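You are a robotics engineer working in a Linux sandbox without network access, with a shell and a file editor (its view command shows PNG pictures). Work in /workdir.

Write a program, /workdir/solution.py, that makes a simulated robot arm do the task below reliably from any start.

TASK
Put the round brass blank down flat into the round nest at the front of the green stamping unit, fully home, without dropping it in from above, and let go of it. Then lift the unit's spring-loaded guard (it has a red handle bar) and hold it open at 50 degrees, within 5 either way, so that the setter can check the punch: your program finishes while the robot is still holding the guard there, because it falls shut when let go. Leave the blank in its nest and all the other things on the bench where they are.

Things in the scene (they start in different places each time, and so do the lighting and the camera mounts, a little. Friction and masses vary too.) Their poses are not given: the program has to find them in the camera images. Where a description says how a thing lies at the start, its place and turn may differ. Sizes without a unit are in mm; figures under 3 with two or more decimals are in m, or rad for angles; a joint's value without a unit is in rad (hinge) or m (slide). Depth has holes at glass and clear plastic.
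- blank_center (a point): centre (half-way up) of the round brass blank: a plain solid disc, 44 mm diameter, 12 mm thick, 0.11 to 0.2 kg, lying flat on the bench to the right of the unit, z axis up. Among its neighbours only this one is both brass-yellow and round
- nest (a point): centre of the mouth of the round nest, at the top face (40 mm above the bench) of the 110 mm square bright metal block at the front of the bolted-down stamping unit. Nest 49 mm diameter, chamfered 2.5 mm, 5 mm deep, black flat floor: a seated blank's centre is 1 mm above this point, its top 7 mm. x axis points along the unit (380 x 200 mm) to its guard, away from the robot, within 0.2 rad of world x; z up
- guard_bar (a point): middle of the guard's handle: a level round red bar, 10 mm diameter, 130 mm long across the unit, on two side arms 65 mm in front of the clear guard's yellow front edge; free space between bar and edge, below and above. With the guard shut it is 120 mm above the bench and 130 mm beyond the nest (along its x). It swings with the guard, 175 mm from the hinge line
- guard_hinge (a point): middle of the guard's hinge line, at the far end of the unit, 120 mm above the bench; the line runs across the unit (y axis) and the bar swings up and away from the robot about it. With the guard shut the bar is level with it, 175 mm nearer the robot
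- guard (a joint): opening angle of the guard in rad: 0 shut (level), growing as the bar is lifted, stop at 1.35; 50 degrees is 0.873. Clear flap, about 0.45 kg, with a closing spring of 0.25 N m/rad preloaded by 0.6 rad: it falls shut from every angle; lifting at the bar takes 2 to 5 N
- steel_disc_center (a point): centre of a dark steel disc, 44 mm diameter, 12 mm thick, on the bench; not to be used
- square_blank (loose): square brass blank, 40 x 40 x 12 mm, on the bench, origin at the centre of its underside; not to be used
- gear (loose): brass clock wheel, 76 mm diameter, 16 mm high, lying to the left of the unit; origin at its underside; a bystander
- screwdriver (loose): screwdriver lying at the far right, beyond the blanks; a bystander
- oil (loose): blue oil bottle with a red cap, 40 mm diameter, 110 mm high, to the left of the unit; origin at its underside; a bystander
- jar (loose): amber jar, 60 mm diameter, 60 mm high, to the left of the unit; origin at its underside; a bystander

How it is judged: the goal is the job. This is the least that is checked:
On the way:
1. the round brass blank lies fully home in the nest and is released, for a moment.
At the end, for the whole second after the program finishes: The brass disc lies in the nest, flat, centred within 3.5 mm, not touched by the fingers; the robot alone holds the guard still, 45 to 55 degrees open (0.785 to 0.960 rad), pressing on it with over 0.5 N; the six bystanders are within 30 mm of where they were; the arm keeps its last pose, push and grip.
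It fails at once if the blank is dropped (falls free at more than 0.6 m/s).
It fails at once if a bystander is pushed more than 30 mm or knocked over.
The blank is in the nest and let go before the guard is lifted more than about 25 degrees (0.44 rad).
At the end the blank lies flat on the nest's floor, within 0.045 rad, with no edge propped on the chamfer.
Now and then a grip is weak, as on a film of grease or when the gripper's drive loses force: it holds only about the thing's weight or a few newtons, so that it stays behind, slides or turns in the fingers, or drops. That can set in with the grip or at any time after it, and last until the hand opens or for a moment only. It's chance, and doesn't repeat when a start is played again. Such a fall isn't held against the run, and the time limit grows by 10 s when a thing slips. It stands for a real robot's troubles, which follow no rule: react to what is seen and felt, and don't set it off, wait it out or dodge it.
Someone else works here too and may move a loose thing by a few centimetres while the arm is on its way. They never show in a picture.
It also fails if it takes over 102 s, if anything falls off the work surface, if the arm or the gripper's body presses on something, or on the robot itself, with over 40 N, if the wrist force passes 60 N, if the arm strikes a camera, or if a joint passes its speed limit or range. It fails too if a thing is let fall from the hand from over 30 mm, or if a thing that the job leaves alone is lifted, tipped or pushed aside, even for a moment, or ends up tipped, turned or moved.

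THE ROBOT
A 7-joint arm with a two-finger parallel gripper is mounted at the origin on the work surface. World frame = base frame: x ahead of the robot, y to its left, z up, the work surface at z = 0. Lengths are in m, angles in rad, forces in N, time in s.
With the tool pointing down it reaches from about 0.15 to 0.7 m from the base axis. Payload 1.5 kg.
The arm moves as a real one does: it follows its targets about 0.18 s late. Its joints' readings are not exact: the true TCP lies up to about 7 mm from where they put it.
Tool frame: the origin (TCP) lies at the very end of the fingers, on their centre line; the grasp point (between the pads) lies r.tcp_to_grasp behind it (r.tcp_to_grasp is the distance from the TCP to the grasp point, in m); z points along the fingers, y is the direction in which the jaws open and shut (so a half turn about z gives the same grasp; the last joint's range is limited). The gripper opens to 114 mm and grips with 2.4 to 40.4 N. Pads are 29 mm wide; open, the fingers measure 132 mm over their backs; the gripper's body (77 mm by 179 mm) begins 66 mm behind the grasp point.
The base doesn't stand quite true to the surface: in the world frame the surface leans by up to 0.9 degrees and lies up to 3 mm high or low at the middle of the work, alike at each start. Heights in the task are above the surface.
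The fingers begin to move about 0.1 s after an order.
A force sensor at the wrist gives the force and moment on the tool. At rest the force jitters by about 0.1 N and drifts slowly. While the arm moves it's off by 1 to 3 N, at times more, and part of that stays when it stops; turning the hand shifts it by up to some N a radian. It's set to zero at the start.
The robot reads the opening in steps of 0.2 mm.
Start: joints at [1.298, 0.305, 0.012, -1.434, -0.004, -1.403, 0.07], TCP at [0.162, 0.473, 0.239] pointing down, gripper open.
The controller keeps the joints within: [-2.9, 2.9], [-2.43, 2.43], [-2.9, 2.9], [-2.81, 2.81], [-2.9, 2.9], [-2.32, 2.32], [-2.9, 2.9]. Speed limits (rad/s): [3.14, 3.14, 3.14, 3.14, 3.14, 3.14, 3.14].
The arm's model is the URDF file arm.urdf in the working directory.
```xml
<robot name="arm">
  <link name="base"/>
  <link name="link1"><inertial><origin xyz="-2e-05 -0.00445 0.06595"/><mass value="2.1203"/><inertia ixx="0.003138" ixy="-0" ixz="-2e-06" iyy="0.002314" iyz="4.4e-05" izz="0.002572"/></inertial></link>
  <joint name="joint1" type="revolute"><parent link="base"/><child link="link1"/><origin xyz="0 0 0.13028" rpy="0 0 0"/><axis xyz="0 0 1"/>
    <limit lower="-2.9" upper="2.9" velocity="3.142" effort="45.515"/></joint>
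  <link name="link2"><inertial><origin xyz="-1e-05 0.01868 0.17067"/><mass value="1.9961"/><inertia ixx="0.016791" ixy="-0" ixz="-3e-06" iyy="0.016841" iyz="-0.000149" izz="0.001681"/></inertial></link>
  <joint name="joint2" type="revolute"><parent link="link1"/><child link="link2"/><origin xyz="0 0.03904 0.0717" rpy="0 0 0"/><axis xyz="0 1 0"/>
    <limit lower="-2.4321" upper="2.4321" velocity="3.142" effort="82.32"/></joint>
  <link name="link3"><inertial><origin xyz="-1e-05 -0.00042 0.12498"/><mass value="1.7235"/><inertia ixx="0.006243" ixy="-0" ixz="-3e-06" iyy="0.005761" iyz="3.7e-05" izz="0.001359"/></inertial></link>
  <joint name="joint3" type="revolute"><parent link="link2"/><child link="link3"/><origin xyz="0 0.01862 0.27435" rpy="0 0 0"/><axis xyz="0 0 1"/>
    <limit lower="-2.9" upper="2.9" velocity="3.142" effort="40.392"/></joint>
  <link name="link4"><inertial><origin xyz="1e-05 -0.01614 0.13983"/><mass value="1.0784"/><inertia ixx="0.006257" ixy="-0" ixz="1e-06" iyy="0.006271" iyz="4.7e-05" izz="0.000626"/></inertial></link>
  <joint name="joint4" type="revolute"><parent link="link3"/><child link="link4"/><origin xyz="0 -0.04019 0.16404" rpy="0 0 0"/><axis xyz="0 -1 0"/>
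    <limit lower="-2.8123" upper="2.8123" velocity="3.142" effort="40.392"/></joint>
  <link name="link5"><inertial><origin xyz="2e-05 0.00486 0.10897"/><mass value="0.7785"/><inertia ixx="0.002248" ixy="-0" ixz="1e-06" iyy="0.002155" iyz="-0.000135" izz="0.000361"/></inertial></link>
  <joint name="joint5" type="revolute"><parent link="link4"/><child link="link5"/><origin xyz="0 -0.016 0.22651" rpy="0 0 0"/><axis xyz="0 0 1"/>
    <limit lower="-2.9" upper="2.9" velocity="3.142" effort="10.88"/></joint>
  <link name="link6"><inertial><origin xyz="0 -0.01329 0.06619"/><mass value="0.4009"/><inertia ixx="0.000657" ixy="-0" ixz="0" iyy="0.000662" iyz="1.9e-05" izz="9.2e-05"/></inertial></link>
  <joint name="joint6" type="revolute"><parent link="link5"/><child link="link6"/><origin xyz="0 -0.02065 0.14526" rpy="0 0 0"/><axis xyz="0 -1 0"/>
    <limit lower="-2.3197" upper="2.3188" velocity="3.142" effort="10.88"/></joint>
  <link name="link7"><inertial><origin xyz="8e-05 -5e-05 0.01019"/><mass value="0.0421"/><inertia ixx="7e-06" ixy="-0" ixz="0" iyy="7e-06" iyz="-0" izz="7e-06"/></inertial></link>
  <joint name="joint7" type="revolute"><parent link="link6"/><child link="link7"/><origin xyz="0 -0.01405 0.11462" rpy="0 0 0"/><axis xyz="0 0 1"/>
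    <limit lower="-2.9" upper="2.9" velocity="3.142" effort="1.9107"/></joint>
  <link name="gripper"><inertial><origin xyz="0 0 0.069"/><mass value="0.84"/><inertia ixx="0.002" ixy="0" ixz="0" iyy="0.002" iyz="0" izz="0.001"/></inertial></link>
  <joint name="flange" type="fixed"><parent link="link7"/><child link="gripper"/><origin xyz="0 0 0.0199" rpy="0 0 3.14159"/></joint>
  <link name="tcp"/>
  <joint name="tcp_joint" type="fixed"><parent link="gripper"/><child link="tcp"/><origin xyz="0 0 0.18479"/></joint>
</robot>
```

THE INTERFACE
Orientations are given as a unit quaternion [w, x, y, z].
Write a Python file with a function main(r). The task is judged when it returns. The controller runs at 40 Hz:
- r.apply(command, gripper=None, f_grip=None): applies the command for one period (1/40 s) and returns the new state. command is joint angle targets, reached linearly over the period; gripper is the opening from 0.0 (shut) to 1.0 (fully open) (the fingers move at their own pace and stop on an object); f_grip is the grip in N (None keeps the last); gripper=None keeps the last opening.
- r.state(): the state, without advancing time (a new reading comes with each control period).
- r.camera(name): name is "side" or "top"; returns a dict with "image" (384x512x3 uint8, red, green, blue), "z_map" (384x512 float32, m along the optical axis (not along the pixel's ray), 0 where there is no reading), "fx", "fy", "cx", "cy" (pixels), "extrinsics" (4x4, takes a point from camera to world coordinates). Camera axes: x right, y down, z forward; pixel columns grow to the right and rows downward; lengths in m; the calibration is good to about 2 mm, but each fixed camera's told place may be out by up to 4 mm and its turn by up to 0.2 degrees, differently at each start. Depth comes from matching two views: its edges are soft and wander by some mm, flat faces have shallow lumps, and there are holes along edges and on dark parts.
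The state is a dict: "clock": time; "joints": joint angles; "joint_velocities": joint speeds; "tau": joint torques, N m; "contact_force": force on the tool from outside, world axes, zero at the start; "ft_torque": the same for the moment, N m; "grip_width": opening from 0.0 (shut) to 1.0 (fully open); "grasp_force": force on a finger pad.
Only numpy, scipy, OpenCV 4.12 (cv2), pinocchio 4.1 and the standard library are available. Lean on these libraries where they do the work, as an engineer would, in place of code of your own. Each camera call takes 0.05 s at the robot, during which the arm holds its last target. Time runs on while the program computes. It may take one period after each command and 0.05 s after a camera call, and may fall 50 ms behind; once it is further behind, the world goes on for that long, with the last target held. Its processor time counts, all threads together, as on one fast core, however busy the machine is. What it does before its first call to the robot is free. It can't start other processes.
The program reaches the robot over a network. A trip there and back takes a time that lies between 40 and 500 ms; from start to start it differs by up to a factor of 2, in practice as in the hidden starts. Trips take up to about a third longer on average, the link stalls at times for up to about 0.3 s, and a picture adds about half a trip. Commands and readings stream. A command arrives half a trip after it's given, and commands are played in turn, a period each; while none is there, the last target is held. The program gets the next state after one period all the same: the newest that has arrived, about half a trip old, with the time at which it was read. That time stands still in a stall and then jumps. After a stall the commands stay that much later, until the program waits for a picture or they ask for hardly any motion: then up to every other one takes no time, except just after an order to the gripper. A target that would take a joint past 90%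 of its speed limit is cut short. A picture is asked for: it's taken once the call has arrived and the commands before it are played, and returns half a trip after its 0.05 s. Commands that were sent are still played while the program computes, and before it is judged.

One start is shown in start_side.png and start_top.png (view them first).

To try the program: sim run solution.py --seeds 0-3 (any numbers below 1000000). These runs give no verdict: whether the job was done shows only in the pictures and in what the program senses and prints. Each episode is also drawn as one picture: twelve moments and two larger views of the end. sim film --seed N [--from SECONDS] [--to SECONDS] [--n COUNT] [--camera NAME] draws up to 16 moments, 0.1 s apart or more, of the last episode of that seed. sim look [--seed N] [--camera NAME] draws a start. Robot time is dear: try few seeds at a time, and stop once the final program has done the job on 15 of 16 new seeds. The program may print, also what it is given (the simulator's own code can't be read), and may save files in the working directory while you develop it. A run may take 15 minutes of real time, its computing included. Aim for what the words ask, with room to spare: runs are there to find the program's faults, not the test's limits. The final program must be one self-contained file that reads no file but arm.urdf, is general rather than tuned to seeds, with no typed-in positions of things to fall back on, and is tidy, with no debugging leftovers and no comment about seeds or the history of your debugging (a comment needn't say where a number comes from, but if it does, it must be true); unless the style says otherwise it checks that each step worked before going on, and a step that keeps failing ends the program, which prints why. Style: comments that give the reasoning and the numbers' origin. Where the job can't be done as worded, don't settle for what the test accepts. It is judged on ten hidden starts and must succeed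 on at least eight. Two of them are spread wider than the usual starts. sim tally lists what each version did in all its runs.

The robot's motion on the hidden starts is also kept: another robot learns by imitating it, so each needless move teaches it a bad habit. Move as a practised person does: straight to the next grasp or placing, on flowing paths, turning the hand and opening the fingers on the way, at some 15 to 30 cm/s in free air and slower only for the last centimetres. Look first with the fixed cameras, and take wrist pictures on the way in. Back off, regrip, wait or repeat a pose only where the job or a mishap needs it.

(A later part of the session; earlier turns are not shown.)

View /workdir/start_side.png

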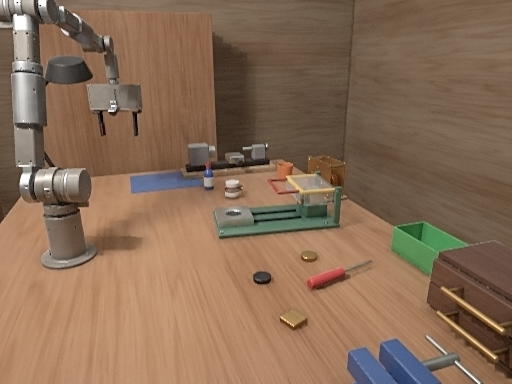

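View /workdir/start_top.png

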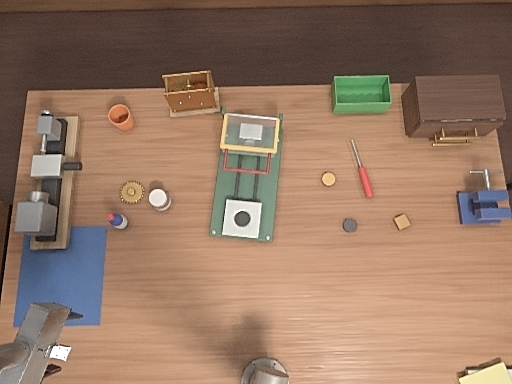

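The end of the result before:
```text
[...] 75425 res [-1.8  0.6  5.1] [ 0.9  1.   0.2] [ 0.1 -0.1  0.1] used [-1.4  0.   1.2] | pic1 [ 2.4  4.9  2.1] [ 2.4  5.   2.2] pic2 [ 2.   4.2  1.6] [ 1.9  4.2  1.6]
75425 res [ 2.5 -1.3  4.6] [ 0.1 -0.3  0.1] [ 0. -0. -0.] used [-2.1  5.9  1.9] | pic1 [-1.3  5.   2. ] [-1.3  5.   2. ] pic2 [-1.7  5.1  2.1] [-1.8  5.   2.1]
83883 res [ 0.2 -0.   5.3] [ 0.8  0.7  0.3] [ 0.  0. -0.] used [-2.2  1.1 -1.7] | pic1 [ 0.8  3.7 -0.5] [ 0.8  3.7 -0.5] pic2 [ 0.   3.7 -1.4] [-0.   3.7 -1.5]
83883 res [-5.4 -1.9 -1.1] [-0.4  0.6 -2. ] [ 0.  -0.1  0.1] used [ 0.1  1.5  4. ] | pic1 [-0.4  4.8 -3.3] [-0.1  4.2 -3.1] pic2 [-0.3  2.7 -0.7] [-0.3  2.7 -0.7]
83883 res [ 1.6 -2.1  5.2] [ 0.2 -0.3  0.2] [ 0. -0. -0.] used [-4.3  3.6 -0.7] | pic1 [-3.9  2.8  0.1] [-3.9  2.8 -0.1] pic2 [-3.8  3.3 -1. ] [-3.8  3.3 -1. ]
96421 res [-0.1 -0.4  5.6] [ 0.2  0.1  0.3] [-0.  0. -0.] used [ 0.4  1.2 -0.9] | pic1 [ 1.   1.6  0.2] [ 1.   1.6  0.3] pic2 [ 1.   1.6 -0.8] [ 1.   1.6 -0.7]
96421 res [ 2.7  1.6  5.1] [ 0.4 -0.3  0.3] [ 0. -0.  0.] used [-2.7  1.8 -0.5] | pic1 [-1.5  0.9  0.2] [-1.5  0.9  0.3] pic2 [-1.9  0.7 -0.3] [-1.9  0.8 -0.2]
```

```bash
cd /workdir; python3 - <<'E'
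import sys;sys.path.insert(0,'dev');from ed import *
between("    def picture(self","\n\n# ---------------------------------------------------------------- the job",'''    def picture(self, name):
        """A picture, and the hand's pose when it was taken, provided the arm was coming to rest."""
        before = self.states[-1]
        shot = self.robot.camera(name)
        after = self.robot.state()
        self.states.append(after)
        # The call takes one and a half trips plus 0.05 s, and the picture is one trip newer than the
        # reading before it. Between the two readings the joints settle exponentially.
        span = max(after["clock"] - before["clock"], 0.1)
        at_picture, at_end = np.exp(-np.array([(span - 0.05) / 1.5, span]) / SETTLING)
        share = (at_picture - at_end) / (1 - at_end)
        return shot, self.kinematics(share * before["joints"] + (1 - share) * after["joints"])
''')
rep("self.arm.follow([[*corner[:2], HIGH], goal], rot, radius=0.12)","self.arm.follow([[*corner[:2], HIGH], goal], rot, slow=(0.015, 0.08), radius=0.10)")
rep('''            arm.follow([aim + (last_stop + 0.0015) * Z])
            aim += (0.002 if last_stop < 0.004 else 0.0035) * inwards      # chamfer, rim
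            arm.follow([aim + (last_stop + 0.0015) * Z])
            arm.wait(0.8, lambda: not touching())
''','''            # Friction in the joints keeps the blank pressed down until the target is some 3 mm higher.
            step = (0.0025 if last_stop < 0.0045 else 0.004) * inwards      # chamfer, rim
            clear = aim + (last_stop + 0.004) * Z
            arm.follow([clear, clear + step], radius=0.002)
            arm.wait(0.3)
            arm.wait(1.0, lambda: not touching())
            aim += step
''')
rep("off[1] < 0.010","off[1] < 0.014")
rep('''The side camera looks along y at a low angle,
        so it judges y loosely, but a blank that rides 5 mm too high seems 12 mm farther off."""''','''This only backs up what was felt: the side
        camera looks along y at a low angle, so shading alone shifts y by up to 10 mm."""''')
save()
E
cat > dev/c4.py <<'E'
import sys,pickle,glob;sys.path.insert(0,'.');from solution import *
np.set_printoptions(precision=1,suppress=True,linewidth=220,sign=' ')
d=pickle.load(open('data/r_73264.pkl','rb'));s0=View(d['pics'][1][1]);u=Pose(*d['unit'])
for j in(1,2,4):
    v=View(d['pics'][j][1],s0.plane);print([p.mean(0)*1e3 for p in brass_patches(v,u,True)])
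t=View(d['pics'][0][1]);ut=find_unit(t);print(find_blank(t,ut)[0].pos*1e3,find_blank(t,ut)[1],(u.pos-ut.pos)*1e3)
E
python3 dev/c4.py
```

```text
[array([ 458.6, -514.2,   12.3], dtype=float32), array([ 449.1, -314.2,   12.3], dtype=float32)]
[array([ 458.5, -513.6,   12.2], dtype=float32), array([ 448.8, -313.5,   12. ], dtype=float32)]
[array([ 458.4, -513.7,   12.1], dtype=float32), array([ 449.1, -314. ,   12. ], dtype=float32)]
[ 466.5 -505.1    0. ] [array([ 0.5, -0.3,  0. ])] [-2.4 20.   0. ]
```

```bash
cd /workdir; cat > dev/c5.py <<'E'
import sys,pickle,glob;sys.path.insert(0,'.');from solution import *
np.set_printoptions(precision=1,suppress=True,linewidth=220,sign=' ')
P=[];seen=set()
for f in sorted(glob.glob('data/g*.pkl')):
    d=pickle.load(open(f,'rb'));P.append((f,d['top'][0],d['side'][0]))
for f in glob.glob('data/r_*.pkl')+glob.glob('data/old/r_*.pkl'):
    d=pickle.load(open(f,'rb'));P.append((f,d['pics'][0][1],d['pics'][1][1]))
O=[]
for f,t,s in P:
    k=round(t['extrinsics'][0,3],7)
    if k in seen:continue
    seen.add(k);t=View(t);s=View(s);u=find_unit(t);us=unit_from_side(s,u)
    def dy(xs,y,zs):
        face=to_bench(u,np.stack(np.broadcast_arrays(xs[:,None],y,zs),-1).reshape(-1,3));sh=np.zeros(3)
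        for _ in range(4):
            g=np.median(s.depth_error(face+sh));sight=unit_vector(face.mean(0)-s.eye);sh+=Y*g*(sight[1]/(sight@s.rot[:,2]))
        return sh[1]
    a=dy(np.linspace(-.04,.04,24),-.055,np.linspace(.022,.033,5));b=dy(np.linspace(-.045,.15,60),-.1,np.linspace(.005,.011,3))
    bl,oth=find_blank(t,u);pp=[p.mean(0) for p in brass_patches(s,u,True)];p=min(pp,key=lambda p:np.linalg.norm(p-bl.pos))
    o=np.array([(us.pos-u.pos)[1],a,b,(p-bl.pos)[1]])*1e3;O.append(o);print(f[-9:-4],(us.pos-u.pos)[0].round(4),o,o[1:]-o[0])
O=np.array(O);D=O[:,1:]-O[:,:1];D=D[abs(D[:,0])<12];print(D.mean(0),D.std(0),(O[:,1]-O[:,2]).std())
E
python3 dev/c5.py
```

```text
0_894 -0.0016 [-2.4 -1.5 -1.1 -4. ] [ 0.9  1.3 -1.6]
1_896 0.0028 [-1.6  0.   1.6 -4.9] [ 1.6  3.2 -3.3]
2_895 -0.0004 [-9.2 -5.5 -5.1 -6.5] [ 3.7  4.1  2.7]
3_898 0.0028 [ 5.2  5.2  5.5  3.2] [ 0.   0.3 -2. ]
05530 -0.0024 [-6.8 -1.6 -1.2 -4.6] [ 5.2  5.6  2.2]
06823 -0.0016 [-0.8 -2.  -1.3 -6.8] [-1.2 -0.5 -6. ]
10234 0.0008 [-3.2  0.8  0.9 -2.2] [ 4.   4.1  1. ]
14074 -0.0024 [-0.8  1.2  1.2 -2. ] [ 2.   2.  -1.2]
17109 -0.0028 [-2.4 -4.1 -3.1 -3.7] [-1.7 -0.7 -1.3]
34455 0.0032 [ 2.   5.5  4.8 -5.1] [ 3.5  2.8 -7.1]
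45904 -0.008 [-0.4  2.3  2.1 -4.4] [ 2.7  2.5 -4. ]
48532 -0.004 [ 1.2  1.7  1.5 -1.2] [ 0.5  0.3 -2.4]
51509 -0.0044 [-8.  -7.2 -5.5 -9.3] [ 0.8  2.5 -1.3]
64455 0.0044 [-1.2  0.7 -0.1 -4.2] [ 1.9  1.1 -3. ]
72852 0.0012 [ 1.6  4.4  4.   0.6] [ 2.8  2.4 -1. ]
75746 -0.0032 [ 1.2  2.6  3.9  0.7] [ 1.4  2.7 -0.5]
77766 -0.0012 [ 4.   7.2  6.4  3.5] [ 3.2  2.4 -0.5]
83782 -0.0008 [-5.2 -0.3  1.1 -5. ] [ 4.9  6.3  0.2]
95962 0.0036 [ 2.8  3.9  3.2 -1.5] [ 1.1  0.4 -4.3]
96421 0.0 [-8.  -3.5 -1.4 -5.4] [ 4.5  6.6  2.6]
73264 -0.0024 [20.  -5.9 -5.6 -9. ] [-25.9 -25.6 -29. ]
83883 -0.0048 [ 0.4  1.1  1.6 -2.7] [ 0.7  1.2 -3.1]
75425 0.0028 [ 1.2  2.   1.8 -3.8] [ 0.8  0.6 -5. ]
00634 -0.0012 [-3.2  0.5  0.9 -4.5] [ 3.7  4.1 -1.3]
[ 2.   2.4 -1.8] [ 1.8  2.   2.5] 0.8108425201284822
```

```bash
cd /workdir; python3 - <<'E'
import sys;sys.path.insert(0,'dev');from ed import *
between("def unit_from_side","def brass_patches",'''def unit_from_side(side, unit):
    """The same frame as the side camera places it. Along its view one edge is easily taken for the
    next, so the depth of the block's and the plate's near faces leads, and the edges refine it."""
    (x0, y0, _), (_, y1, top) = PLATE
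    faces = to_bench(unit, np.hstack([
        np.mgrid[-0.04:0.04:24j, -BLOCK_HALF:-BLOCK_HALF:1j, 0.022:0.033:5j].reshape(3, -1),
        np.mgrid[-0.045:0.15:60j, y0:y0:1j, 0.005:0.011:3j].reshape(3, -1)]).T)
    by_depth = np.zeros(3)
    for _ in range(4):
        gaps = side.depth_error(faces + by_depth)
        if len(gaps) < len(faces) / 3:
            raise GiveUp("the side camera does not see the stamping unit")
        by_depth += np.median(gaps) * Y
    by_depth -= 0.002 * Y       # on average such narrow faces read 2 mm farther than their edges

    # The block can look as dull as its surroundings, so the plate's edges beside it count as well.
    plate = [edge([x0, y0, top], [x0, y1, top])]
    plate += [edge([x, y0, z], [x + 0.06, y0, z]) for x in (x0, 0.0) for z in (0.0, top)]
    block = [edge([x, -BLOCK_HALF, top], [x, -BLOCK_HALF, BLOCK_TOP]) for x in (-BLOCK_HALF, BLOCK_HALF)]
    outline = to_bench(unit, np.concatenate([block_outline(), plate, block])) + by_depth
    shift, _ = side.align(outline, 0.016, axes=(X, Y / 3))
    return Pose(unit.pos + by_depth + shift * [1, 0.5, 0], unit.rot)    # in y, half way between the two


''')
rep("p[2] < BLANK_HEIGHT + 0.002]","p[2] < BLANK_HEIGHT + 0.003]")
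save()
E
python3 dev/c5.py | cut -c1-60; sim run dev/rec.py --seeds 14,15,21,22,23,24,25,26 | grep -v -e drawn -e printed
```

```text
0_894 -0.0016 [-2.7 -1.5 -1.1 -4. ] [ 1.2  1.6 -1.3]
1_896 0.0028 [-1.5  0.   1.6 -4.9] [ 1.5  3.1 -3.5]
2_895 -0.0008 [-8.2 -5.5 -5.1 -6.5] [ 2.7  3.1  1.7]
3_898 0.0032 [ 4.3  5.2  5.5  3.2] [ 0.9  1.2 -1.2]
05530 -0.0024 [-4.8 -1.6 -1.2 -4.6] [ 3.1  3.6  0.2]
06823 -0.0016 [-2.2 -2.  -1.3 -6.8] [ 0.1  0.9 -4.6]
10234 0.0008 [-2.2  0.8  0.9 -2.2] [ 3.   3.1 -0. ]
14074 -0.0024 [-0.8  1.2  1.2 -2. ] [ 2.   2.  -1.1]
17109 -0.0028 [-3.7 -4.1 -3.1 -3.7] [-0.4  0.6 -0.1]
34455 0.0028 [ 2.5  5.5  4.8 -5.1] [ 3.1  2.3 -7.6]
45904 -0.008 [-0.2  2.3  2.1 -4.4] [ 2.6  2.3 -4.2]
48532 -0.004 [ 0.4  1.7  1.5 -1.2] [ 1.3  1.1 -1.6]
51509 -0.0044 [-8.3 -7.2 -5.5 -9.3] [ 1.2  2.8 -1. ]
64455 0.0044 [-1.5  0.7 -0.1 -4.2] [ 2.3  1.4 -2.7]
72852 0.0012 [ 2.   4.4  4.   0.6] [ 2.3  1.9 -1.5]
75746 -0.0032 [ 1.   2.6  3.9  0.7] [ 1.6  2.9 -0.2]
77766 -0.0016 [ 4.4  7.2  6.4  3.5] [ 2.8  2.  -0.9]
83782 -0.0008 [-3.3 -0.3  1.1 -5. ] [ 3.   4.4 -1.7]
95962 0.0036 [ 2.   3.9  3.2 -1.5] [ 1.9  1.2 -3.5]
96421 0.0 [-6.1 -3.5 -1.4 -5.4] [ 2.5  4.6  0.7]
73264 -0.0068 [-7.6 -5.9 -5.6 -9. ] [ 1.8  2.1 -1.4]
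83883 -0.0048 [-0.1  1.1  1.6 -2.7] [ 1.2  1.7 -2.6]
75425 0.0028 [ 0.7  2.   1.8 -3.8] [ 1.3  1.1 -4.6]
00634 -0.0012 [-2.3  0.5  0.9 -4.5] [ 2.7  3.2 -2.2]
[ 1.9  2.3 -1.9] [ 0.9  1.1  2. ] 0.8108425201284822
seed 14: ran (19.52 s, 0.13 s of it while the program computed)
  peaks (forces smoothed over 0.04 s; joint_speed as a share of its limit): {'wrist_N': 9.17, 'joint_speed': 0.32}
      1.0 survey [ 613.9 -339.1    0. ] unit [421.6 115.    0. ] 0.15 1
      6.2 measure_hand [1.3 4.6 1.2]
      7.8 pick [-1.1 -0.   6.9] yaw -0.05 w 42.7 F 30.0
     11.3 measure_hand [-4.4  4.5  0.9]
     13.0 seat True [ 0.7  0.2 -0.8] gf 30.0
     15.6 blank_is_seated True [-1.2 -5.4] F [-0.7  0.1 -0.2] w 9.6
     17.9 lift_guard kin 52.0 F [-0.2 -1.1 -6.5] w 9.6 15.0
    done: blank in the nest, guard held at 51.0 degrees
    rec 06823
seed 15: ran (17.35 s, 0.13 s of it while the program computed)
  peaks (forces smoothed over 0.04 s; joint_speed as a share of its limit): {'wrist_N': 5.74, 'joint_speed': 0.27}
      0.7 survey [ 539.8 -166.7    0. ] unit [445.  209.5   0. ] -0.18 1
      5.0 measure_hand [ 1.   1.5 -1.2]
      6.4 pick [ 0.1 -0.   6.7] yaw -0.2 w 42.5 F 30.0
      9.7 measure_hand [-2.3  1.5 -0.8]
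     11.1 seat True [ 0.3  0.1 -0. ] gf 30.0
     13.7 blank_is_seated True [ -1.6 -10.8] F [-3.   0.6 -1.5] w 9.6
     15.8 lift_guard kin 51.4 F [-5.7 -0.7 -0. ] w 9.6 15.0
    done: blank in the nest, guard held at 50.0 degrees
    rec 96421
seed 21: ran (20.27 s, 0.14 s of it while the program computed)
  peaks (forces smoothed over 0.04 s; joint_speed as a share of its limit): {'wrist_N': 8.2, 'joint_speed': 0.35}
      0.8 survey [ 459.7 -512.7    0. ] unit [459.5 117.7   0. ] -0.16 1
      6.0 measure_hand [ 1.6  1.3 -0.2]
      7.6 pick [0.  0.  6.8] yaw -0.15 w 42.7 F 30.0
     11.3 measure_hand [-2.7  2.3  0.3]
     14.0 seat True [ 0.3  0.  -1.3] gf 30.0
     16.6 blank_is_seated True [-2.  -6.5] F [ 0.2 -0.4 -1.2] w 9.6
     18.7 lift_guard kin 51.9 F [-4.4 -0.6 -0.9] w 9.6 15.0
    done: blank in the nest, guard held at 50.0 degrees
    rec 73264
seed 22: ran (19.51 s, 0.14 s of it while the program computed)
  peaks (forces smoothed over 0.04 s; joint_speed as a share of its limit): {'wrist_N': 6.32, 'joint_speed': 0.32}
      1.0 survey [ 584.4 -380.7    0. ] unit [454.5  87.8   0. ] 0.07 1
      6.4 measure_hand [1.2 2.8 1.1]
      8.0 pick [-1.5 -0.   6.7] yaw 0.05 w 42.7 F 30.0
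     11.5 measure_hand [-2.1  4.8  2. ]
     13.0 seat True [ 0.3 -0.8 -0.2] gf 30.0
     15.6 blank_is_seated True [-0.5 -1.4] F [-0.5 -0.6 -1.3] w 9.6
     17.9 lift_guard kin 51.9 F [-4.  -1.6 -1.6] w 9.6 15.0
    done: blank in the nest, guard held at 51.0 degrees
    rec 75425
seed 23: ran (20.47 s)
  peaks (forces smoothed over 0.04 s; joint_speed as a share of its limit): {'wrist_N': 6.13, 'joint_speed': 0.46}; upsets: ['blank was moved 27 mm at 3.9 s']
      0.8 survey [ 470.9 -343.7    0. ] unit [443.6  32.1   0. ] -0.15 1
      5.6 measure_hand [-0.2  3.  -1.6]
    things have moved: lining up again
      7.8 measure_hand [ 0.1  2.8 -1.7]
      9.4 pick [-0.1 -0.   6.7] yaw -1.25 w 42.7 F 30.0
     12.3 measure_hand [-4.3  3.2 -1.7]
     14.1 seat True [ 0.6  0.1 -0.7] gf 30.0
     16.7 blank_is_seated True [1.2 1.4] F [-1.4  0.6  0.7] w 9.6
     18.9 lift_guard kin 51.8 F [-5.5 -0.3  0.3] w 9.6 15.0
    done: blank in the nest, guard held at 51.0 degrees
    rec 83883
seed 24: ran (18.05 s, 0.19 s of it while the program computed)
  peaks (forces smoothed over 0.04 s; joint_speed as a share of its limit): {'wrist_N': 6.11, 'joint_speed': 0.33}; upsets: ['blank was moved 35 mm at 3.8 s']
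      0.7 survey [ 507.4 -343.9    0. ] unit [444.   12.9   0. ] 0.01 1
      5.3 measure_hand [ 1.1  2.4 -2.5]
    things have moved: lining up again
      6.5 measure_hand [ 0.3  1.6 -2.1]
      8.0 pick [0.1 0.  6.7] yaw 0.0 w 42.7 F 30.0
     10.6 measure_hand [-3.3  2.  -1.8]
     12.0 seat True [ 0.9  0.1 -0. ] gf 30.0
     14.5 blank_is_seated True [-0.8 -3.6] F [-0.2 -0.2 -1.8] w 9.6
     16.6 lift_guard kin 51.9 F [-5.  -1.  -1.2] w 9.6 15.0
    done: blank in the nest, guard held at 51.0 degrees
    rec 68370
seed 25: ran (17.72 s, 0.14 s of it while the program computed)
  peaks (forces smoothed over 0.04 s; joint_speed as a share of its limit): {'wrist_N': 7.57, 'joint_speed': 0.28}
      0.9 survey [ 614.2 -256.9    0. ] unit [428.8  14.3   0. ] -0.05 1
      5.6 measure_hand [ 3.3  7.4 -1.5]
      7.2 pick [-0.7 -0.   6.8] yaw -0.05 w 42.7 F 30.0
     10.0 measure_hand [ 0.9  7.5 -0.4]
     11.3 seat True [ 0.1 -0.   0.4] gf 30.0
     14.0 blank_is_seated True [0.3 2.3] F [-0.1  0.2  0. ] w 9.6
     16.1 lift_guard kin 51.7 F [-5.5 -0.3 -0.2] w 9.6 15.0
    done: blank in the nest, guard held at 51.0 degrees
    rec 72177
seed 26: ran (18.73 s, 0.14 s of it while the program computed)
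  peaks (forces smoothed over 0.04 s; joint_speed as a share of its limit): {'wrist_N': 6.96, 'joint_speed': 0.38}
      0.8 survey [ 459.2 -476.9    0. ] unit [428.6  58.    0. ] 0.1 1
      5.9 measure_hand [ 2.6  3.8 -0.7]
      7.5 pick [-0.2 -0.   6.8] yaw 0.1 w 42.7 F 30.0
     10.9 measure_hand [-2.2  6.4  0.6]
     12.4 seat True [1.4 0.2 0.9] gf 30.0
     15.0 blank_is_seated True [ 0.5 -2.4] F [ 2.7 -0.2  0.3] w 9.6
     17.1 lift_guard kin 51.6 F [-4.  -1.  -1.2] w 9.8 15.0
    done: blank in the nest, guard held at 51.5 degrees
    rec 76932
8 run
```

```bash
cd /workdir; cat > dev/fault.py <<'E'
import sys;sys.path.insert(0,'/workdir/dev');sys.dont_write_bytecode=True
import rec,numpy as np
from rec import S
def make(place=None,aim=None,bar=None):
    def go(R):
        J=S.Job;carry,seat,swing=J.carry,J.seat,J.swing;st={}
        def c(j,ih):
            if place is None or 'c' in st:return carry(j,ih)
            st['c']=1;a=j.arm;rot=S.hand_rotation(j.heading);p=S.to_bench(j.unit,place)-rot@ih;h=a.target.pos
            a.follow([[*h[:2],.078],[*p[:2],.078],p],rot);a.wait(.5);a.jaws(.06);a.wait(.6);a.follow([[*p[:2],.078]]);a.jaws(0);a.wait(1)
            raise S.Mishap('injected: left at %s'%place)
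        def s(j,home):
            if aim is not None and 's' not in st:st['s']=1;home=home+j.unit.rot@np.r_[aim,0]
            return seat(j,home)
        def w(j,a0,a1,until=None):
            if bar is None or 'w' in st or until is None:return swing(j,a0,a1,until)
            st['w']=1;n=[0]
            def u():
                n[0]+=1
                if n[0]==bar[0]:j.arm.jaws(*bar[1])
                if n[0]==bar[0]+14 and bar[1][0]>0:j.arm.jaws(0,15.)
                return until()
            r=swing(j,a0,a1,u)
            if r and bar[1][0]>0:j.arm.wait(.5);j.arm.jaws(0,15.);j.arm.wait(1.2)
            return r
        J.carry,J.seat,J.swing=c,s,w;S.main(R)
    return lambda r:rec.run(r,go)
E
mk(){ printf "import sys;sys.path.insert(0,'/workdir/dev');sys.dont_write_bytecode=True\nimport fault\n_m=fault.make($2)\ndef main(r):_m(r)\n" > dev/f$1.py; }
mk 1 "place=[.03,-.17,.003],aim=[.0065,0],bar=(20,(.08,15.))"; mk 2 "place=[.02,-.110,.018],aim=[0,.0065],bar=(3,(0,2.4))"; mk 3 "place=[.0,-.03,.042],aim=[0,-.007]"; mk 4 "place=[-.004,.005,.042]"
for i in 1 2 3 4; do sim run dev/f$i.py --seeds $((26+i)) | grep -v -e printed; done
```

```text
seed 27: ran (39.61 s, 0.18 s of it while the program computed)
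  peaks (forces smoothed over 0.04 s; joint_speed as a share of its limit): {'wrist_N': 20.84, 'joint_speed': 0.35}; upsets: ['blank was moved 32 mm at 4.1 s']
      0.9 survey [ 455.  -383.6    0. ] unit [414.4  59.6   0. ] -0.07 1
      5.9 measure_hand [-0.2  1.6  0.5]
      7.6 pick [ 0.1 -0.   6.9] yaw -0.05 w 42.5 F 30.0
    mishap: injected: left at [0.03, -0.17, 0.003]
     15.0 measure_hand [-2.6  0.4  0.7]
     16.6 pick [-0.3 -0.   6.7] yaw -0.05 w 42.5 F 30.0
     18.8 measure_hand [-3.8  0.2  0.4]
    stuck 4.6 mm above the floor: stepping aside
    stuck 2.7 mm above the floor: stepping aside
    stuck 2.0 mm above the floor: stepping aside
     27.6 seat True [-1.1 -0.6 -0.1] gf 30.0
     30.3 blank_is_seated True [-2.   5.1] F [0.4 0.8 0.9] w 9.6
    mishap: the guard does not stay open (fingers 9.6 mm apart)
     38.0 lift_guard kin 51.8 F [-4.4  0.2 -0.7] w 9.6 15.0
    done: blank in the nest, guard held at 49.5 degrees
    rec 92169
seed 27 drawn, picture: /workdir/pics/film_64_27.png
1 run
seed 28: ran (29.09 s, 0.21 s of it while the program computed)
  peaks (forces smoothed over 0.04 s; joint_speed as a share of its limit): {'wrist_N': 16.93, 'joint_speed': 0.33}
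      0.7 survey [ 421.1 -282.1    0. ] unit [450.8  35.2   0. ] -0.18 1
      5.1 measure_hand [0.3 8.7 0.9]
      6.6 pick [-1.3  0.   6.7] yaw -0.2 w 42.7 F 30.0
    mishap: injected: left at [0.02, -0.11, 0.018]
     13.2 measure_hand [-1.5  9.7  1.8]
     14.8 pick [ 0.  -0.   6.7] yaw -0.2 w 42.7 F 30.0
     16.6 measure_hand [-2.3  9.7  0.9]
    stuck 2.9 mm above the floor: stepping aside
    stuck 1.4 mm above the floor: stepping aside
     22.9 seat True [-1.5  0.2 -1. ] gf 30.0
     25.5 blank_is_seated True [1.7 3.6] F [-0.5 -0.7 -1.2] w 9.6
     27.6 lift_guard kin 52.0 F [-4.6 -0.9 -0.4] w 10.1 2.4
    done: blank in the nest, guard held at 50.5 degrees
    rec 20831
seed 28 drawn, picture: /workdir/pics/film_65_28.png
1 run
seed 29: ran (18.37 s, 0.06 s of it while the program computed)
  peaks (forces smoothed over 0.04 s; joint_speed as a share of its limit): {'wrist_N': 3.26, 'joint_speed': 0.31}
      0.7 survey [ 554.3 -435.5    0. ] unit [404.8 162.8   0. ] -0.09 1
      5.7 measure_hand [ 3.5  4.4 -1.8]
      7.2 pick [-0.7 -0.   6.7] yaw -0.1 w 42.7 F 30.0
    mishap: injected: left at [0.0, -0.03, 0.042]
    mishap: no round brass blank is to be seen
    mishap: no round brass blank is to be seen
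    mishap: no round brass blank is to be seen
    mishap: no round brass blank is to be seen
    stopped: the blank could not be seated
    rec 39219
seed 29 drawn, picture: /workdir/pics/film_66_29.png
1 run
seed 30: ran (24.37 s, 0.06 s of it while the program computed)
  peaks (forces smoothed over 0.04 s; joint_speed as a share of its limit): {'wrist_N': 5.54, 'joint_speed': 0.34}
      0.7 survey [ 472.  -217.8    0. ] unit [424.9 -35.9   0. ] 0.04 1
      5.0 measure_hand [ 1.5  4.4 -1.6]
      6.4 pick [-0.  -0.   6.7] yaw 0.05 w 42.7 F 30.0
    mishap: injected: left at [-0.004, 0.005, 0.042]
     13.4 measure_hand [ 2.3  5.3 -2.4]
     14.9 pick [ 0.6 -0.   6.7] yaw 0.05 w 42.5 F 30.0
     16.9 measure_hand [ 0.4  4.3 -1.5]
     18.1 seat True [ 0.8 -1.1  0.7] gf 30.0
     20.7 blank_is_seated True [-2.4 -4.3] F [-0.4  0.1 -0.1] w 9.6
     22.8 lift_guard kin 51.7 F [-5.6  0.2 -0.6] w 9.6 15.0
    done: blank in the nest, guard held at 50.5 degrees
    rec 92133
seed 30 drawn, picture: /workdir/pics/film_67_30.png
1 run
```

```bash
cd /workdir; cat > dev/d4.py <<'E'
import sys,pickle,glob;sys.path.insert(0,'.');from solution import *
np.set_printoptions(precision=1,suppress=True,linewidth=200)
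ims=[]
for k in sys.argv[1:]:
    d=pickle.load(open('data/r_%s.pkl'%k,'rb'));u=Pose(*d['unit']);i0=[i for n,i in d['marks'] if n=='recover_blank'][0]
    for n,c,s,i in [p for p in d['pics'] if p[3]>=i0][:3]:
        v=View(c);uv=v.project(u.pos+[0,-.06,.02]).astype(int);sz=50
        print(k,n,[(to_local(u,p.mean(0))*1e3,len(p)) for p in brass_patches(v,u,n=='side')])
        ims.append(cv2.resize(v.image[uv[1]-sz:uv[1]+sz,uv[0]-sz:uv[0]+sz,::-1],(500,500),interpolation=cv2.INTER_CUBIC))
while len(ims)%3:ims.append(0*ims[0])
cv2.imwrite('pics/a.png',np.vstack([np.hstack(ims[i:i+3]) for i in range(0,len(ims),3)]))
E
python3 dev/d4.py 20831 39219 92133; python3 dev/tr.py 92169 19.8 27.7 6
```

View /workdir/pics/a.png

```text
20831 side [(array([  44.2, -193.2,   10.6]), 117), (array([  18.4, -128.4,   10.5]), 101)]
20831 side [(array([  42.7, -193.2,    9.8]), 123), (array([  18.4, -129.3,   10.7]), 103)]
20831 side [(array([  45.6, -195.1,   10.5]), 123)]
39219 side [(array([ 133.2, -435.6,   10.3]), 155)]
39219 top [(array([ -5. , -34.6,  51.3]), 160), (array([ 134.6, -431.1,   11.4]), 139)]
39219 top [(array([ -4.5, -33.8,  51.5]), 170), (array([ 135.7, -430.7,   12. ]), 154)]
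92133 side [(array([  46.7, -378.3,   11.3]), 262), (array([  31.6, -183.5,   11. ]), 150)]
92133 side [(array([  47.1, -378.2,   10.8]), 261), (array([  31.6, -183.6,   11. ]), 141)]
92133 side [(array([  46.9, -378. ,   11.2]), 262)]
19.84   10.4    0.3   40.7 |   10.2   -1.2   46.1 |   -0.5    0.4    4.4 |    2.2   -0.5    0.6 | 42.5 30.0
19.98   10.4    0.3   41.2 |   10.2   -1.2   46.0 |   -3.5   -0.3   12.8 |   -5.7   48.9   -0.8 | 42.5 30.0
20.13   10.4    0.3   41.2 |   11.1   -1.1   45.8 |   -4.1   -1.0   17.5 |   -7.6   59.4    4.6 | 42.5 30.0
20.25   10.4    0.3   41.2 |   11.5   -1.0   45.8 |   -5.3   -0.4   20.5 |   -5.1   75.1    2.1 | 42.5 30.0
20.43   10.4    0.3   41.2 |   11.5   -1.0   45.8 |   -4.7   -0.4   18.5 |   -9.5   64.9    2.6 | 42.5 30.0
20.57   10.4    0.3   41.2 |   11.5   -1.0   45.8 |   -4.7   -0.5   18.4 |   -7.6   66.8    1.6 | 42.5 30.0
20.73   10.4    0.3   42.8 |   11.5   -1.0   45.8 |   -4.7   -0.4   18.4 |   -7.9   65.1    2.0 | 42.5 30.0
20.89    7.6    0.7   49.8 |   11.5   -1.0   45.8 |   -4.6   -0.5   18.5 |   -7.1   65.1    3.6 | 42.5 30.0
21.02    6.4    0.8   49.8 |   11.5   -1.0   45.8 |   -4.6   -0.4   18.4 |   -6.2   66.2    2.0 | 42.5 30.0
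21.15    6.4    0.8   49.8 |   11.5   -1.0   45.9 |   -3.7   -0.6   14.3 |   -9.5   53.5    0.6 | 42.5 30.0
21.34    6.4    0.8   49.7 |   10.6    1.2   47.0 |   -0.8   -0.4   -1.2 |   -1.0    0.5   -0.1 | 42.5 30.0
21.49    6.4    0.8   47.6 |    7.1    3.0   48.2 |   -0.8    0.8   -1.0 |    6.3    6.3   -0.4 | 42.5 30.0
21.62    6.4    0.8   45.8 |    6.6    1.5   49.0 |   -0.4    0.6   -1.1 |    2.8    0.1   -1.4 | 42.5 30.0
21.77    6.4    0.8   44.0 |    6.5    0.6   49.4 |    0.4    0.7   -1.2 |    1.4    2.1   -0.8 | 42.5 30.0
21.93    6.4    0.8   42.2 |    6.6    0.1   49.0 |   -0.2    0.3   -1.3 |    0.4    2.3    0.1 | 42.5 30.0
22.08    6.4    0.8   40.4 |    7.2    0.2   48.3 |   -0.0    0.4   -0.9 |   -0.4    2.0    1.1 | 42.5 30.0
22.24    6.4    0.8   39.7 |    7.0    0.5   46.0 |   -0.1   -0.0    1.5 |    2.2    0.2   -0.3 | 42.5 30.0
22.36    6.4    0.8   40.7 |    6.9    0.2   45.5 |   -1.3   -0.1   10.2 |    5.6   10.7   -0.1 | 42.5 30.0
22.52    6.4    0.8   40.9 |    6.5   -0.2   44.6 |   -4.1   -0.7   13.9 |    0.3   50.1   -0.2 | 42.5 30.0
22.69    6.4    0.8   40.9 |    6.5   -0.6   43.9 |   -4.7   -0.7   16.0 |   -0.9   62.3   -0.2 | 42.5 30.1
22.83    6.4    0.8   40.9 |    6.4   -0.6   43.9 |   -4.6   -0.7   15.2 |   -2.6   60.8    1.3 | 42.5 30.1
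22.97    6.4    0.8   40.9 |    6.4   -0.6   43.9 |   -4.6   -0.6   14.9 |   -0.3   58.9   -1.5 | 42.5 30.1
23.09    6.4    0.8   40.9 |    6.4   -0.6   43.9 |   -4.3   -0.6   14.9 |    0.8   55.8   -0.9 | 42.5 30.1
23.24    6.4    0.8   43.7 |    6.4   -0.6   43.9 |   -4.2   -0.6   14.9 |    0.5   54.6   -0.5 | 42.5 30.1
23.42    4.0    0.7   47.9 |    6.4   -0.6   43.9 |   -4.2   -0.7   14.9 |    1.0   56.0   -0.4 | 42.5 30.1
23.59    3.9    0.7   47.9 |    6.4   -0.6   43.9 |   -4.1   -0.4   14.7 |    0.9   51.4    1.8 | 42.5 30.1
23.73    3.9    0.7   47.9 |    5.6   -1.0   43.7 |   -0.9   -0.7    3.8 |  -12.5    5.9   -5.5 | 42.5 30.0
23.88    3.9    0.7   47.6 |    3.6   -0.2   44.9 |    0.3   -0.1   -1.4 |   -9.4   -0.1   -0.2 | 42.5 30.0
24.03    3.9    0.7   45.9 |    3.5    0.8   46.4 |    0.0    0.2   -1.5 |    0.9    2.1   -1.5 | 42.5 30.0
24.18    3.9    0.7   44.1 |    3.9    1.3   47.3 |   -0.2    0.9   -1.1 |    2.2    3.4    0.1 | 42.5 30.0
24.33    3.9    0.7   42.3 |    3.7    1.2   47.4 |   -0.1    0.5   -1.0 |    2.4    1.7    0.3 | 42.5 30.0
24.44    3.9    0.7   40.5 |    3.6    1.2   47.1 |    0.1    0.8   -1.1 |    1.9    2.7   -1.9 | 42.5 30.0
24.62    3.9    0.7   39.7 |    4.4    1.4   46.5 |   -0.1    0.3   -0.8 |    0.9    1.9    0.5 | 42.5 30.0
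24.78    3.9    0.7   39.9 |    4.4    1.0   44.7 |   -0.3    0.5    3.5 |    6.6   15.1    0.4 | 42.5 30.0
24.93    3.9    0.7   40.2 |    4.7   -0.1   43.4 |   -2.3   -0.4   10.6 |    0.2   36.7    1.9 | 42.5 30.0
25.08    3.9    0.7   40.2 |    4.8   -0.1   43.3 |   -3.5   -0.2   14.3 |    5.1   61.6    4.4 | 42.5 30.0
25.18    3.9    0.7   40.2 |    4.8   -0.1   43.3 |   -3.7   -0.2   14.5 |    5.8   63.0    3.4 | 42.5 30.0
25.38    3.9    0.7   40.2 |    4.8   -0.1   43.3 |   -3.7   -0.1   14.4 |    7.3   64.1    4.8 | 42.5 30.0
25.52    3.9    0.7   40.2 |    4.8   -0.1   43.3 |   -3.7   -0.0   14.4 |    6.1   64.1    3.0 | 42.5 30.0
25.65    3.9    0.7   41.8 |    4.8   -0.1   43.3 |   -3.6   -0.1   14.4 |    6.1   63.5    5.1 | 42.5 30.0
25.82    1.8    0.7   47.3 |    4.8   -0.1   43.3 |   -3.6   -0.1   14.3 |    5.0   64.4    4.0 | 42.5 30.0
25.97    1.4    0.7   47.3 |    4.8   -0.1   43.3 |   -3.6   -0.2   14.3 |    8.9   64.4    4.0 | 42.5 30.0
26.13    1.4    0.7   47.3 |    4.8   -0.1   43.3 |   -1.7    0.0   11.3 |   13.2   22.4    2.6 | 42.5 30.0
26.28    1.4    0.7   47.3 |    4.6    0.1   44.6 |   -0.0    0.4    1.2 |    4.6   -2.0    0.8 | 42.5 30.0
26.44    1.4    0.7   47.1 |    2.4   -0.5   45.4 |    0.9   -0.6   -1.8 |  -20.8  -14.9   -1.1 | 42.5 30.0
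26.57    1.4    0.7   45.5 |    1.3    0.1   46.0 |   -0.0    0.8   -0.4 |    3.7    1.8   -0.6 | 42.5 30.0
26.72    1.4    0.7   43.7 |    0.1    1.5   46.5 |   -0.1    0.8   -1.2 |    1.8    2.1    0.7 | 42.5 30.0
26.88    1.4    0.7   41.9 |    0.6    1.9   46.8 |   -0.1    0.2   -1.4 |    1.3    3.1   -0.8 | 42.5 30.0
27.01    1.4    0.7   40.2 |    0.9    2.0   46.7 |   -0.0    0.3   -1.4 |    2.0    0.4   -0.4 | 42.5 30.0
27.19    1.4    0.7   39.7 |    1.7    2.0   46.1 |   -0.3    0.2   -0.9 |    0.8    2.4   -0.8 | 42.5 30.0
27.31    1.4    0.7   40.2 |    1.7    1.6   45.5 |    0.2    0.6    4.7 |   12.9    9.8   -2.2 | 42.5 30.0
27.49    1.4    0.7   40.8 |    3.5    0.1   43.7 |    0.1    0.2    5.6 |   10.7    6.7    1.6 | 42.5 30.0
27.63    1.4    0.7   40.4 |    2.8   -0.4   41.2 |   -0.2    0.5    2.3 |    2.6    5.8   -0.7 | 42.5 30.0
27.66    1.4    0.7   40.5 |    2.8   -0.4   41.1 |    0.1    0.8    4.1 |   14.5   12.4   -2.3 | 42.5 30.0 release
```

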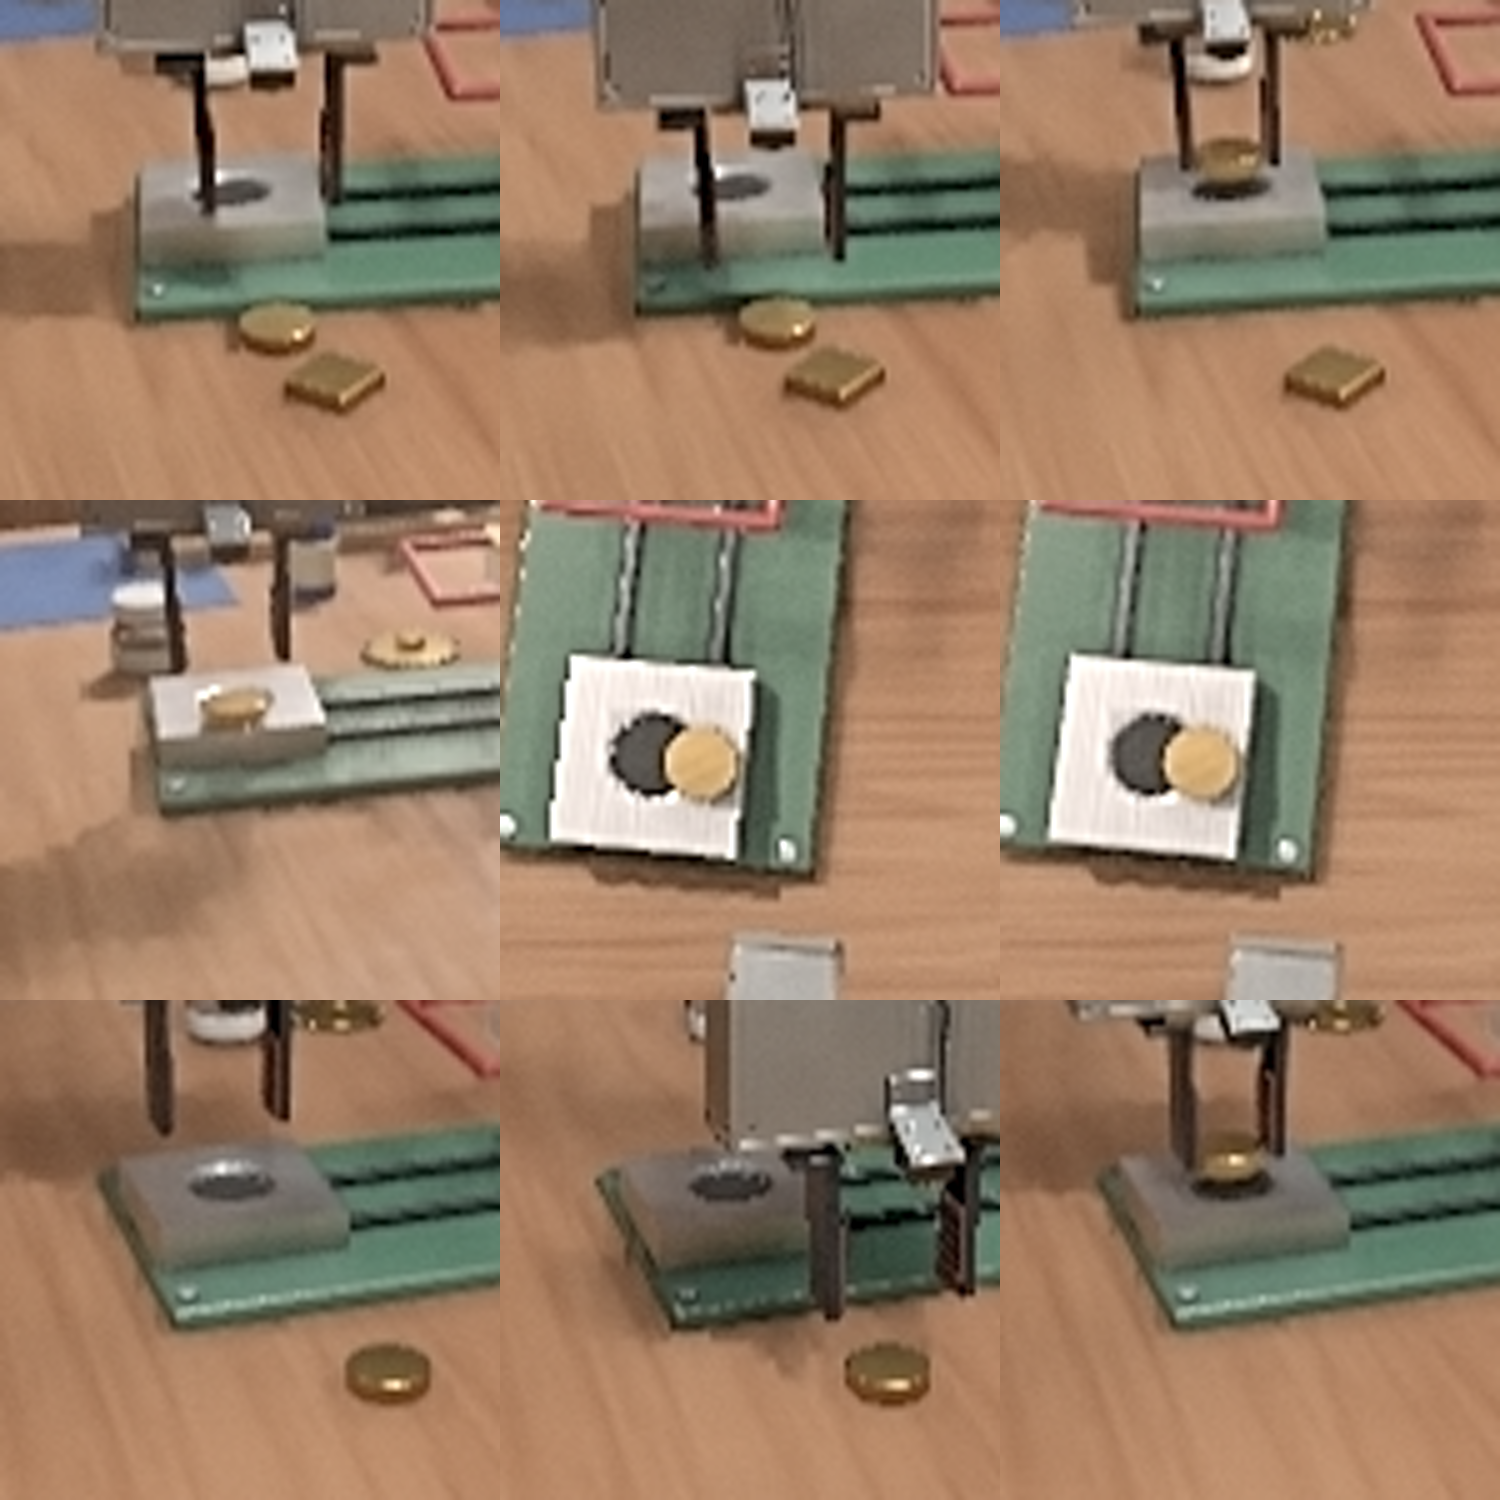

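```bash
cd /workdir; python3 - <<'E'
import sys;sys.path.insert(0,'dev');from ed import *
between("def find_blank","def guard_angle",'''def find_blank(top, unit):
    """From above: the round blank's pose, and the places of the other brass things near it."""
    poses, roundness = [], []
    for patch in brass_patches(top, unit):
        pose = resting_pose(patch)
        x, y, z = to_local(unit, pose.pos)
        if z > 0.003 and PLATE[0, 0] - 0.02 < x < 0.2 and y > PLATE[0, 1] - 0.02:
            # Only the blank is ever brought onto the unit, whose many edges would spoil an outline fit.
            if np.hypot(x, y) < 0.012:
                face = to_bench(pose, BLANK_HEIGHT * Z)
                shift = unit.pos + offset_in_nest(top, unit, face[2]) - face * [1, 1, 0]
                pose = Pose(pose.pos + shift, pose.rot)
            roundness.append(np.inf)
        else:
            pose, as_disc = fit_disc(top, pose)
            squares = (square_outline(top, Pose(pose.pos, pose.rot @ turn(a * Z)))
                       for a in np.radians(np.arange(0, 90, 7.5)))
            roundness.append(as_disc / max(top.align(square, 0.003, steps=(0.001,))[1] for square in squares))
        poses.append(pose)
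    if max(roundness, default=0.0) < 1.0:   # the disc scores about 1.15, the square about 0.85
        raise Mishap("no round brass blank is to be seen")
    blank = poses.pop(int(np.argmax(roundness)))
    return blank, [pose.pos for pose in poses]


''')
save()
E
mk(){ printf "import sys;sys.path.insert(0,'/workdir/dev');sys.dont_write_bytecode=True\nimport fault\n_m=fault.make($2)\ndef main(r):_m(r)\n" > dev/f$1.py; }
mk 2 "place=[.0,-.102,.0165]"; mk 3 "place=[.0,-.03,.042],aim=[0,-.006]"; mk 4 "place=[-.005,.005,.0415]"; mk 1 "place=[0,-.061,.0415]"
sim run dev/f1.py --seeds 33 | grep -v printed;sim run dev/f2.py --seeds 31| grep -v printed; sim run dev/f3.py --seeds 29| grep -v printed; sim run dev/f4.py --seeds 32| grep -v printed
```

```text
seed 33: ran (34.45 s, 0.23 s of it while the program computed)
  peaks (forces smoothed over 0.04 s; joint_speed as a share of its limit): {'wrist_N': 23.97, 'joint_speed': 0.31}; upsets: ['blank was moved 18 mm at 4.5 s']
      1.0 survey [ 531.8 -329.1    0. ] unit [445.8  68.3   0. ] -0.09 1
      6.0 measure_hand [1.2 1.7 1.1]
      7.7 pick [-0.1 -0.   7.1] yaw -0.2 w 42.7 F 30.0
    mishap: injected: left at [0, -0.061, 0.0415]
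     15.8 survey [435.4 -10.3  12.7] unit [445.8  68.3   0. ] -0.09 1
     18.4 measure_hand [-1.3  1.4  0.5]
     20.0 pick [-0.   0.   6.7] yaw -0.1 w 42.9 F 30.0
     21.8 measure_hand [-0.6  1.   0.9]
     24.3 seat False [ 0.1 -0.2 -1.9] gf 31.7
    mishap: the floor was not plainly felt
     27.5 survey [443.5  68.8  35.6] unit [445.8  68.3   0. ] -0.09 1
     32.8 lift_guard kin 49.8 F [-5.7 -1.2 -1.2] w 9.6 15.0
    done: blank in the nest, guard held at 50.0 degrees
    rec 01271
seed 33 drawn, picture: /workdir/pics/film_68_33.png
1 run
seed 31: ran (26.28 s, 0.2 s of it while the program computed)
  peaks (forces smoothed over 0.04 s; joint_speed as a share of its limit): {'wrist_N': 6.93, 'joint_speed': 0.37}; upsets: ['blank was moved 18 mm at 4.4 s']
      0.9 survey [ 438.3 -422.8    0. ] unit [479.    0.2   0. ] -0.0 1
      5.9 measure_hand [-0.6  0.6  0.9]
      7.5 pick [-0.1 -0.   6.7] yaw 0.0 w 42.7 F 30.0
    mishap: injected: left at [0.0, -0.102, 0.0165]
     14.9 measure_hand [-3.4  1.   0.8]
     16.4 pick [ 0.1 -0.   6.7] yaw 0.0 w 42.7 F 30.0
     18.4 measure_hand [-5.4  1.4  1.4]
     19.8 seat True [ 0.  -0.   0.4] gf 30.0
     22.5 blank_is_seated True [-0.9 -2.5] F [-0.9 -0.1  0.2] w 9.6
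     24.7 lift_guard kin 51.9 F [-3.8 -3.1 -2.8] w 9.6 15.0
    done: blank in the nest, guard held at 51.5 degrees
    rec 24381
seed 31 drawn, picture: /workdir/pics/film_69_31.png
1 run
seed 29: ran (30.96 s, 0.19 s of it while the program computed)
  peaks (forces smoothed over 0.04 s; joint_speed as a share of its limit): {'wrist_N': 14.91, 'joint_speed': 0.31}
      0.7 survey [ 554.3 -435.5    0. ] unit [404.8 162.8   0. ] -0.09 1
      5.7 measure_hand [ 3.5  4.3 -1.9]
      7.3 pick [-0.8 -0.   6.7] yaw -0.1 w 42.7 F 30.0
    mishap: injected: left at [0.0, -0.03, 0.042]
     15.8 survey [396.3 129.5  40.3] unit [404.8 162.8   0. ] -0.09 1
     17.9 measure_hand [-0.2  4.  -2.4]
     19.4 pick [-0.3 -0.   6.7] yaw -0.1 w 42.2 F 30.0
     20.8 measure_hand [-0.4  5.1 -1.2]
    mishap: the blank slipped out of the fingers
     24.7 survey [402.8 161.7  35.5] unit [404.8 162.8   0. ] -0.09 1
     29.4 lift_guard kin 51.8 F [-5.2 -1.4 -0.1] w 9.6 15.0
    done: blank in the nest, guard held at 50.5 degrees
    rec 39219
seed 29 drawn, picture: /workdir/pics/film_70_29.png
1 run
seed 32: ran (22.87 s, 0.07 s of it while the program computed)
  peaks (forces smoothed over 0.04 s; joint_speed as a share of its limit): {'wrist_N': 8.23, 'joint_speed': 0.27}
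      1.0 survey [ 643.1 -218.7    0. ] unit [421.7 148.1   0. ] -0.06 1
      5.8 measure_hand [1.6 6.6 0.4]
      7.5 pick [ 0.4 -0.   6.6] yaw -0.05 w 42.7 F 30.0
    mishap: injected: left at [-0.005, 0.005, 0.0415]
     16.0 survey [419.8 147.9  37.3] unit [421.7 148.1   0. ] -0.06 1
     21.2 lift_guard kin 48.9 F [-5.1 -1.6 -1. ] w 9.6 15.0
    done: blank in the nest, guard held at 48.5 degrees
    rec 55584
seed 32 drawn, picture: /workdir/pics/film_71_32.png
1 run
```

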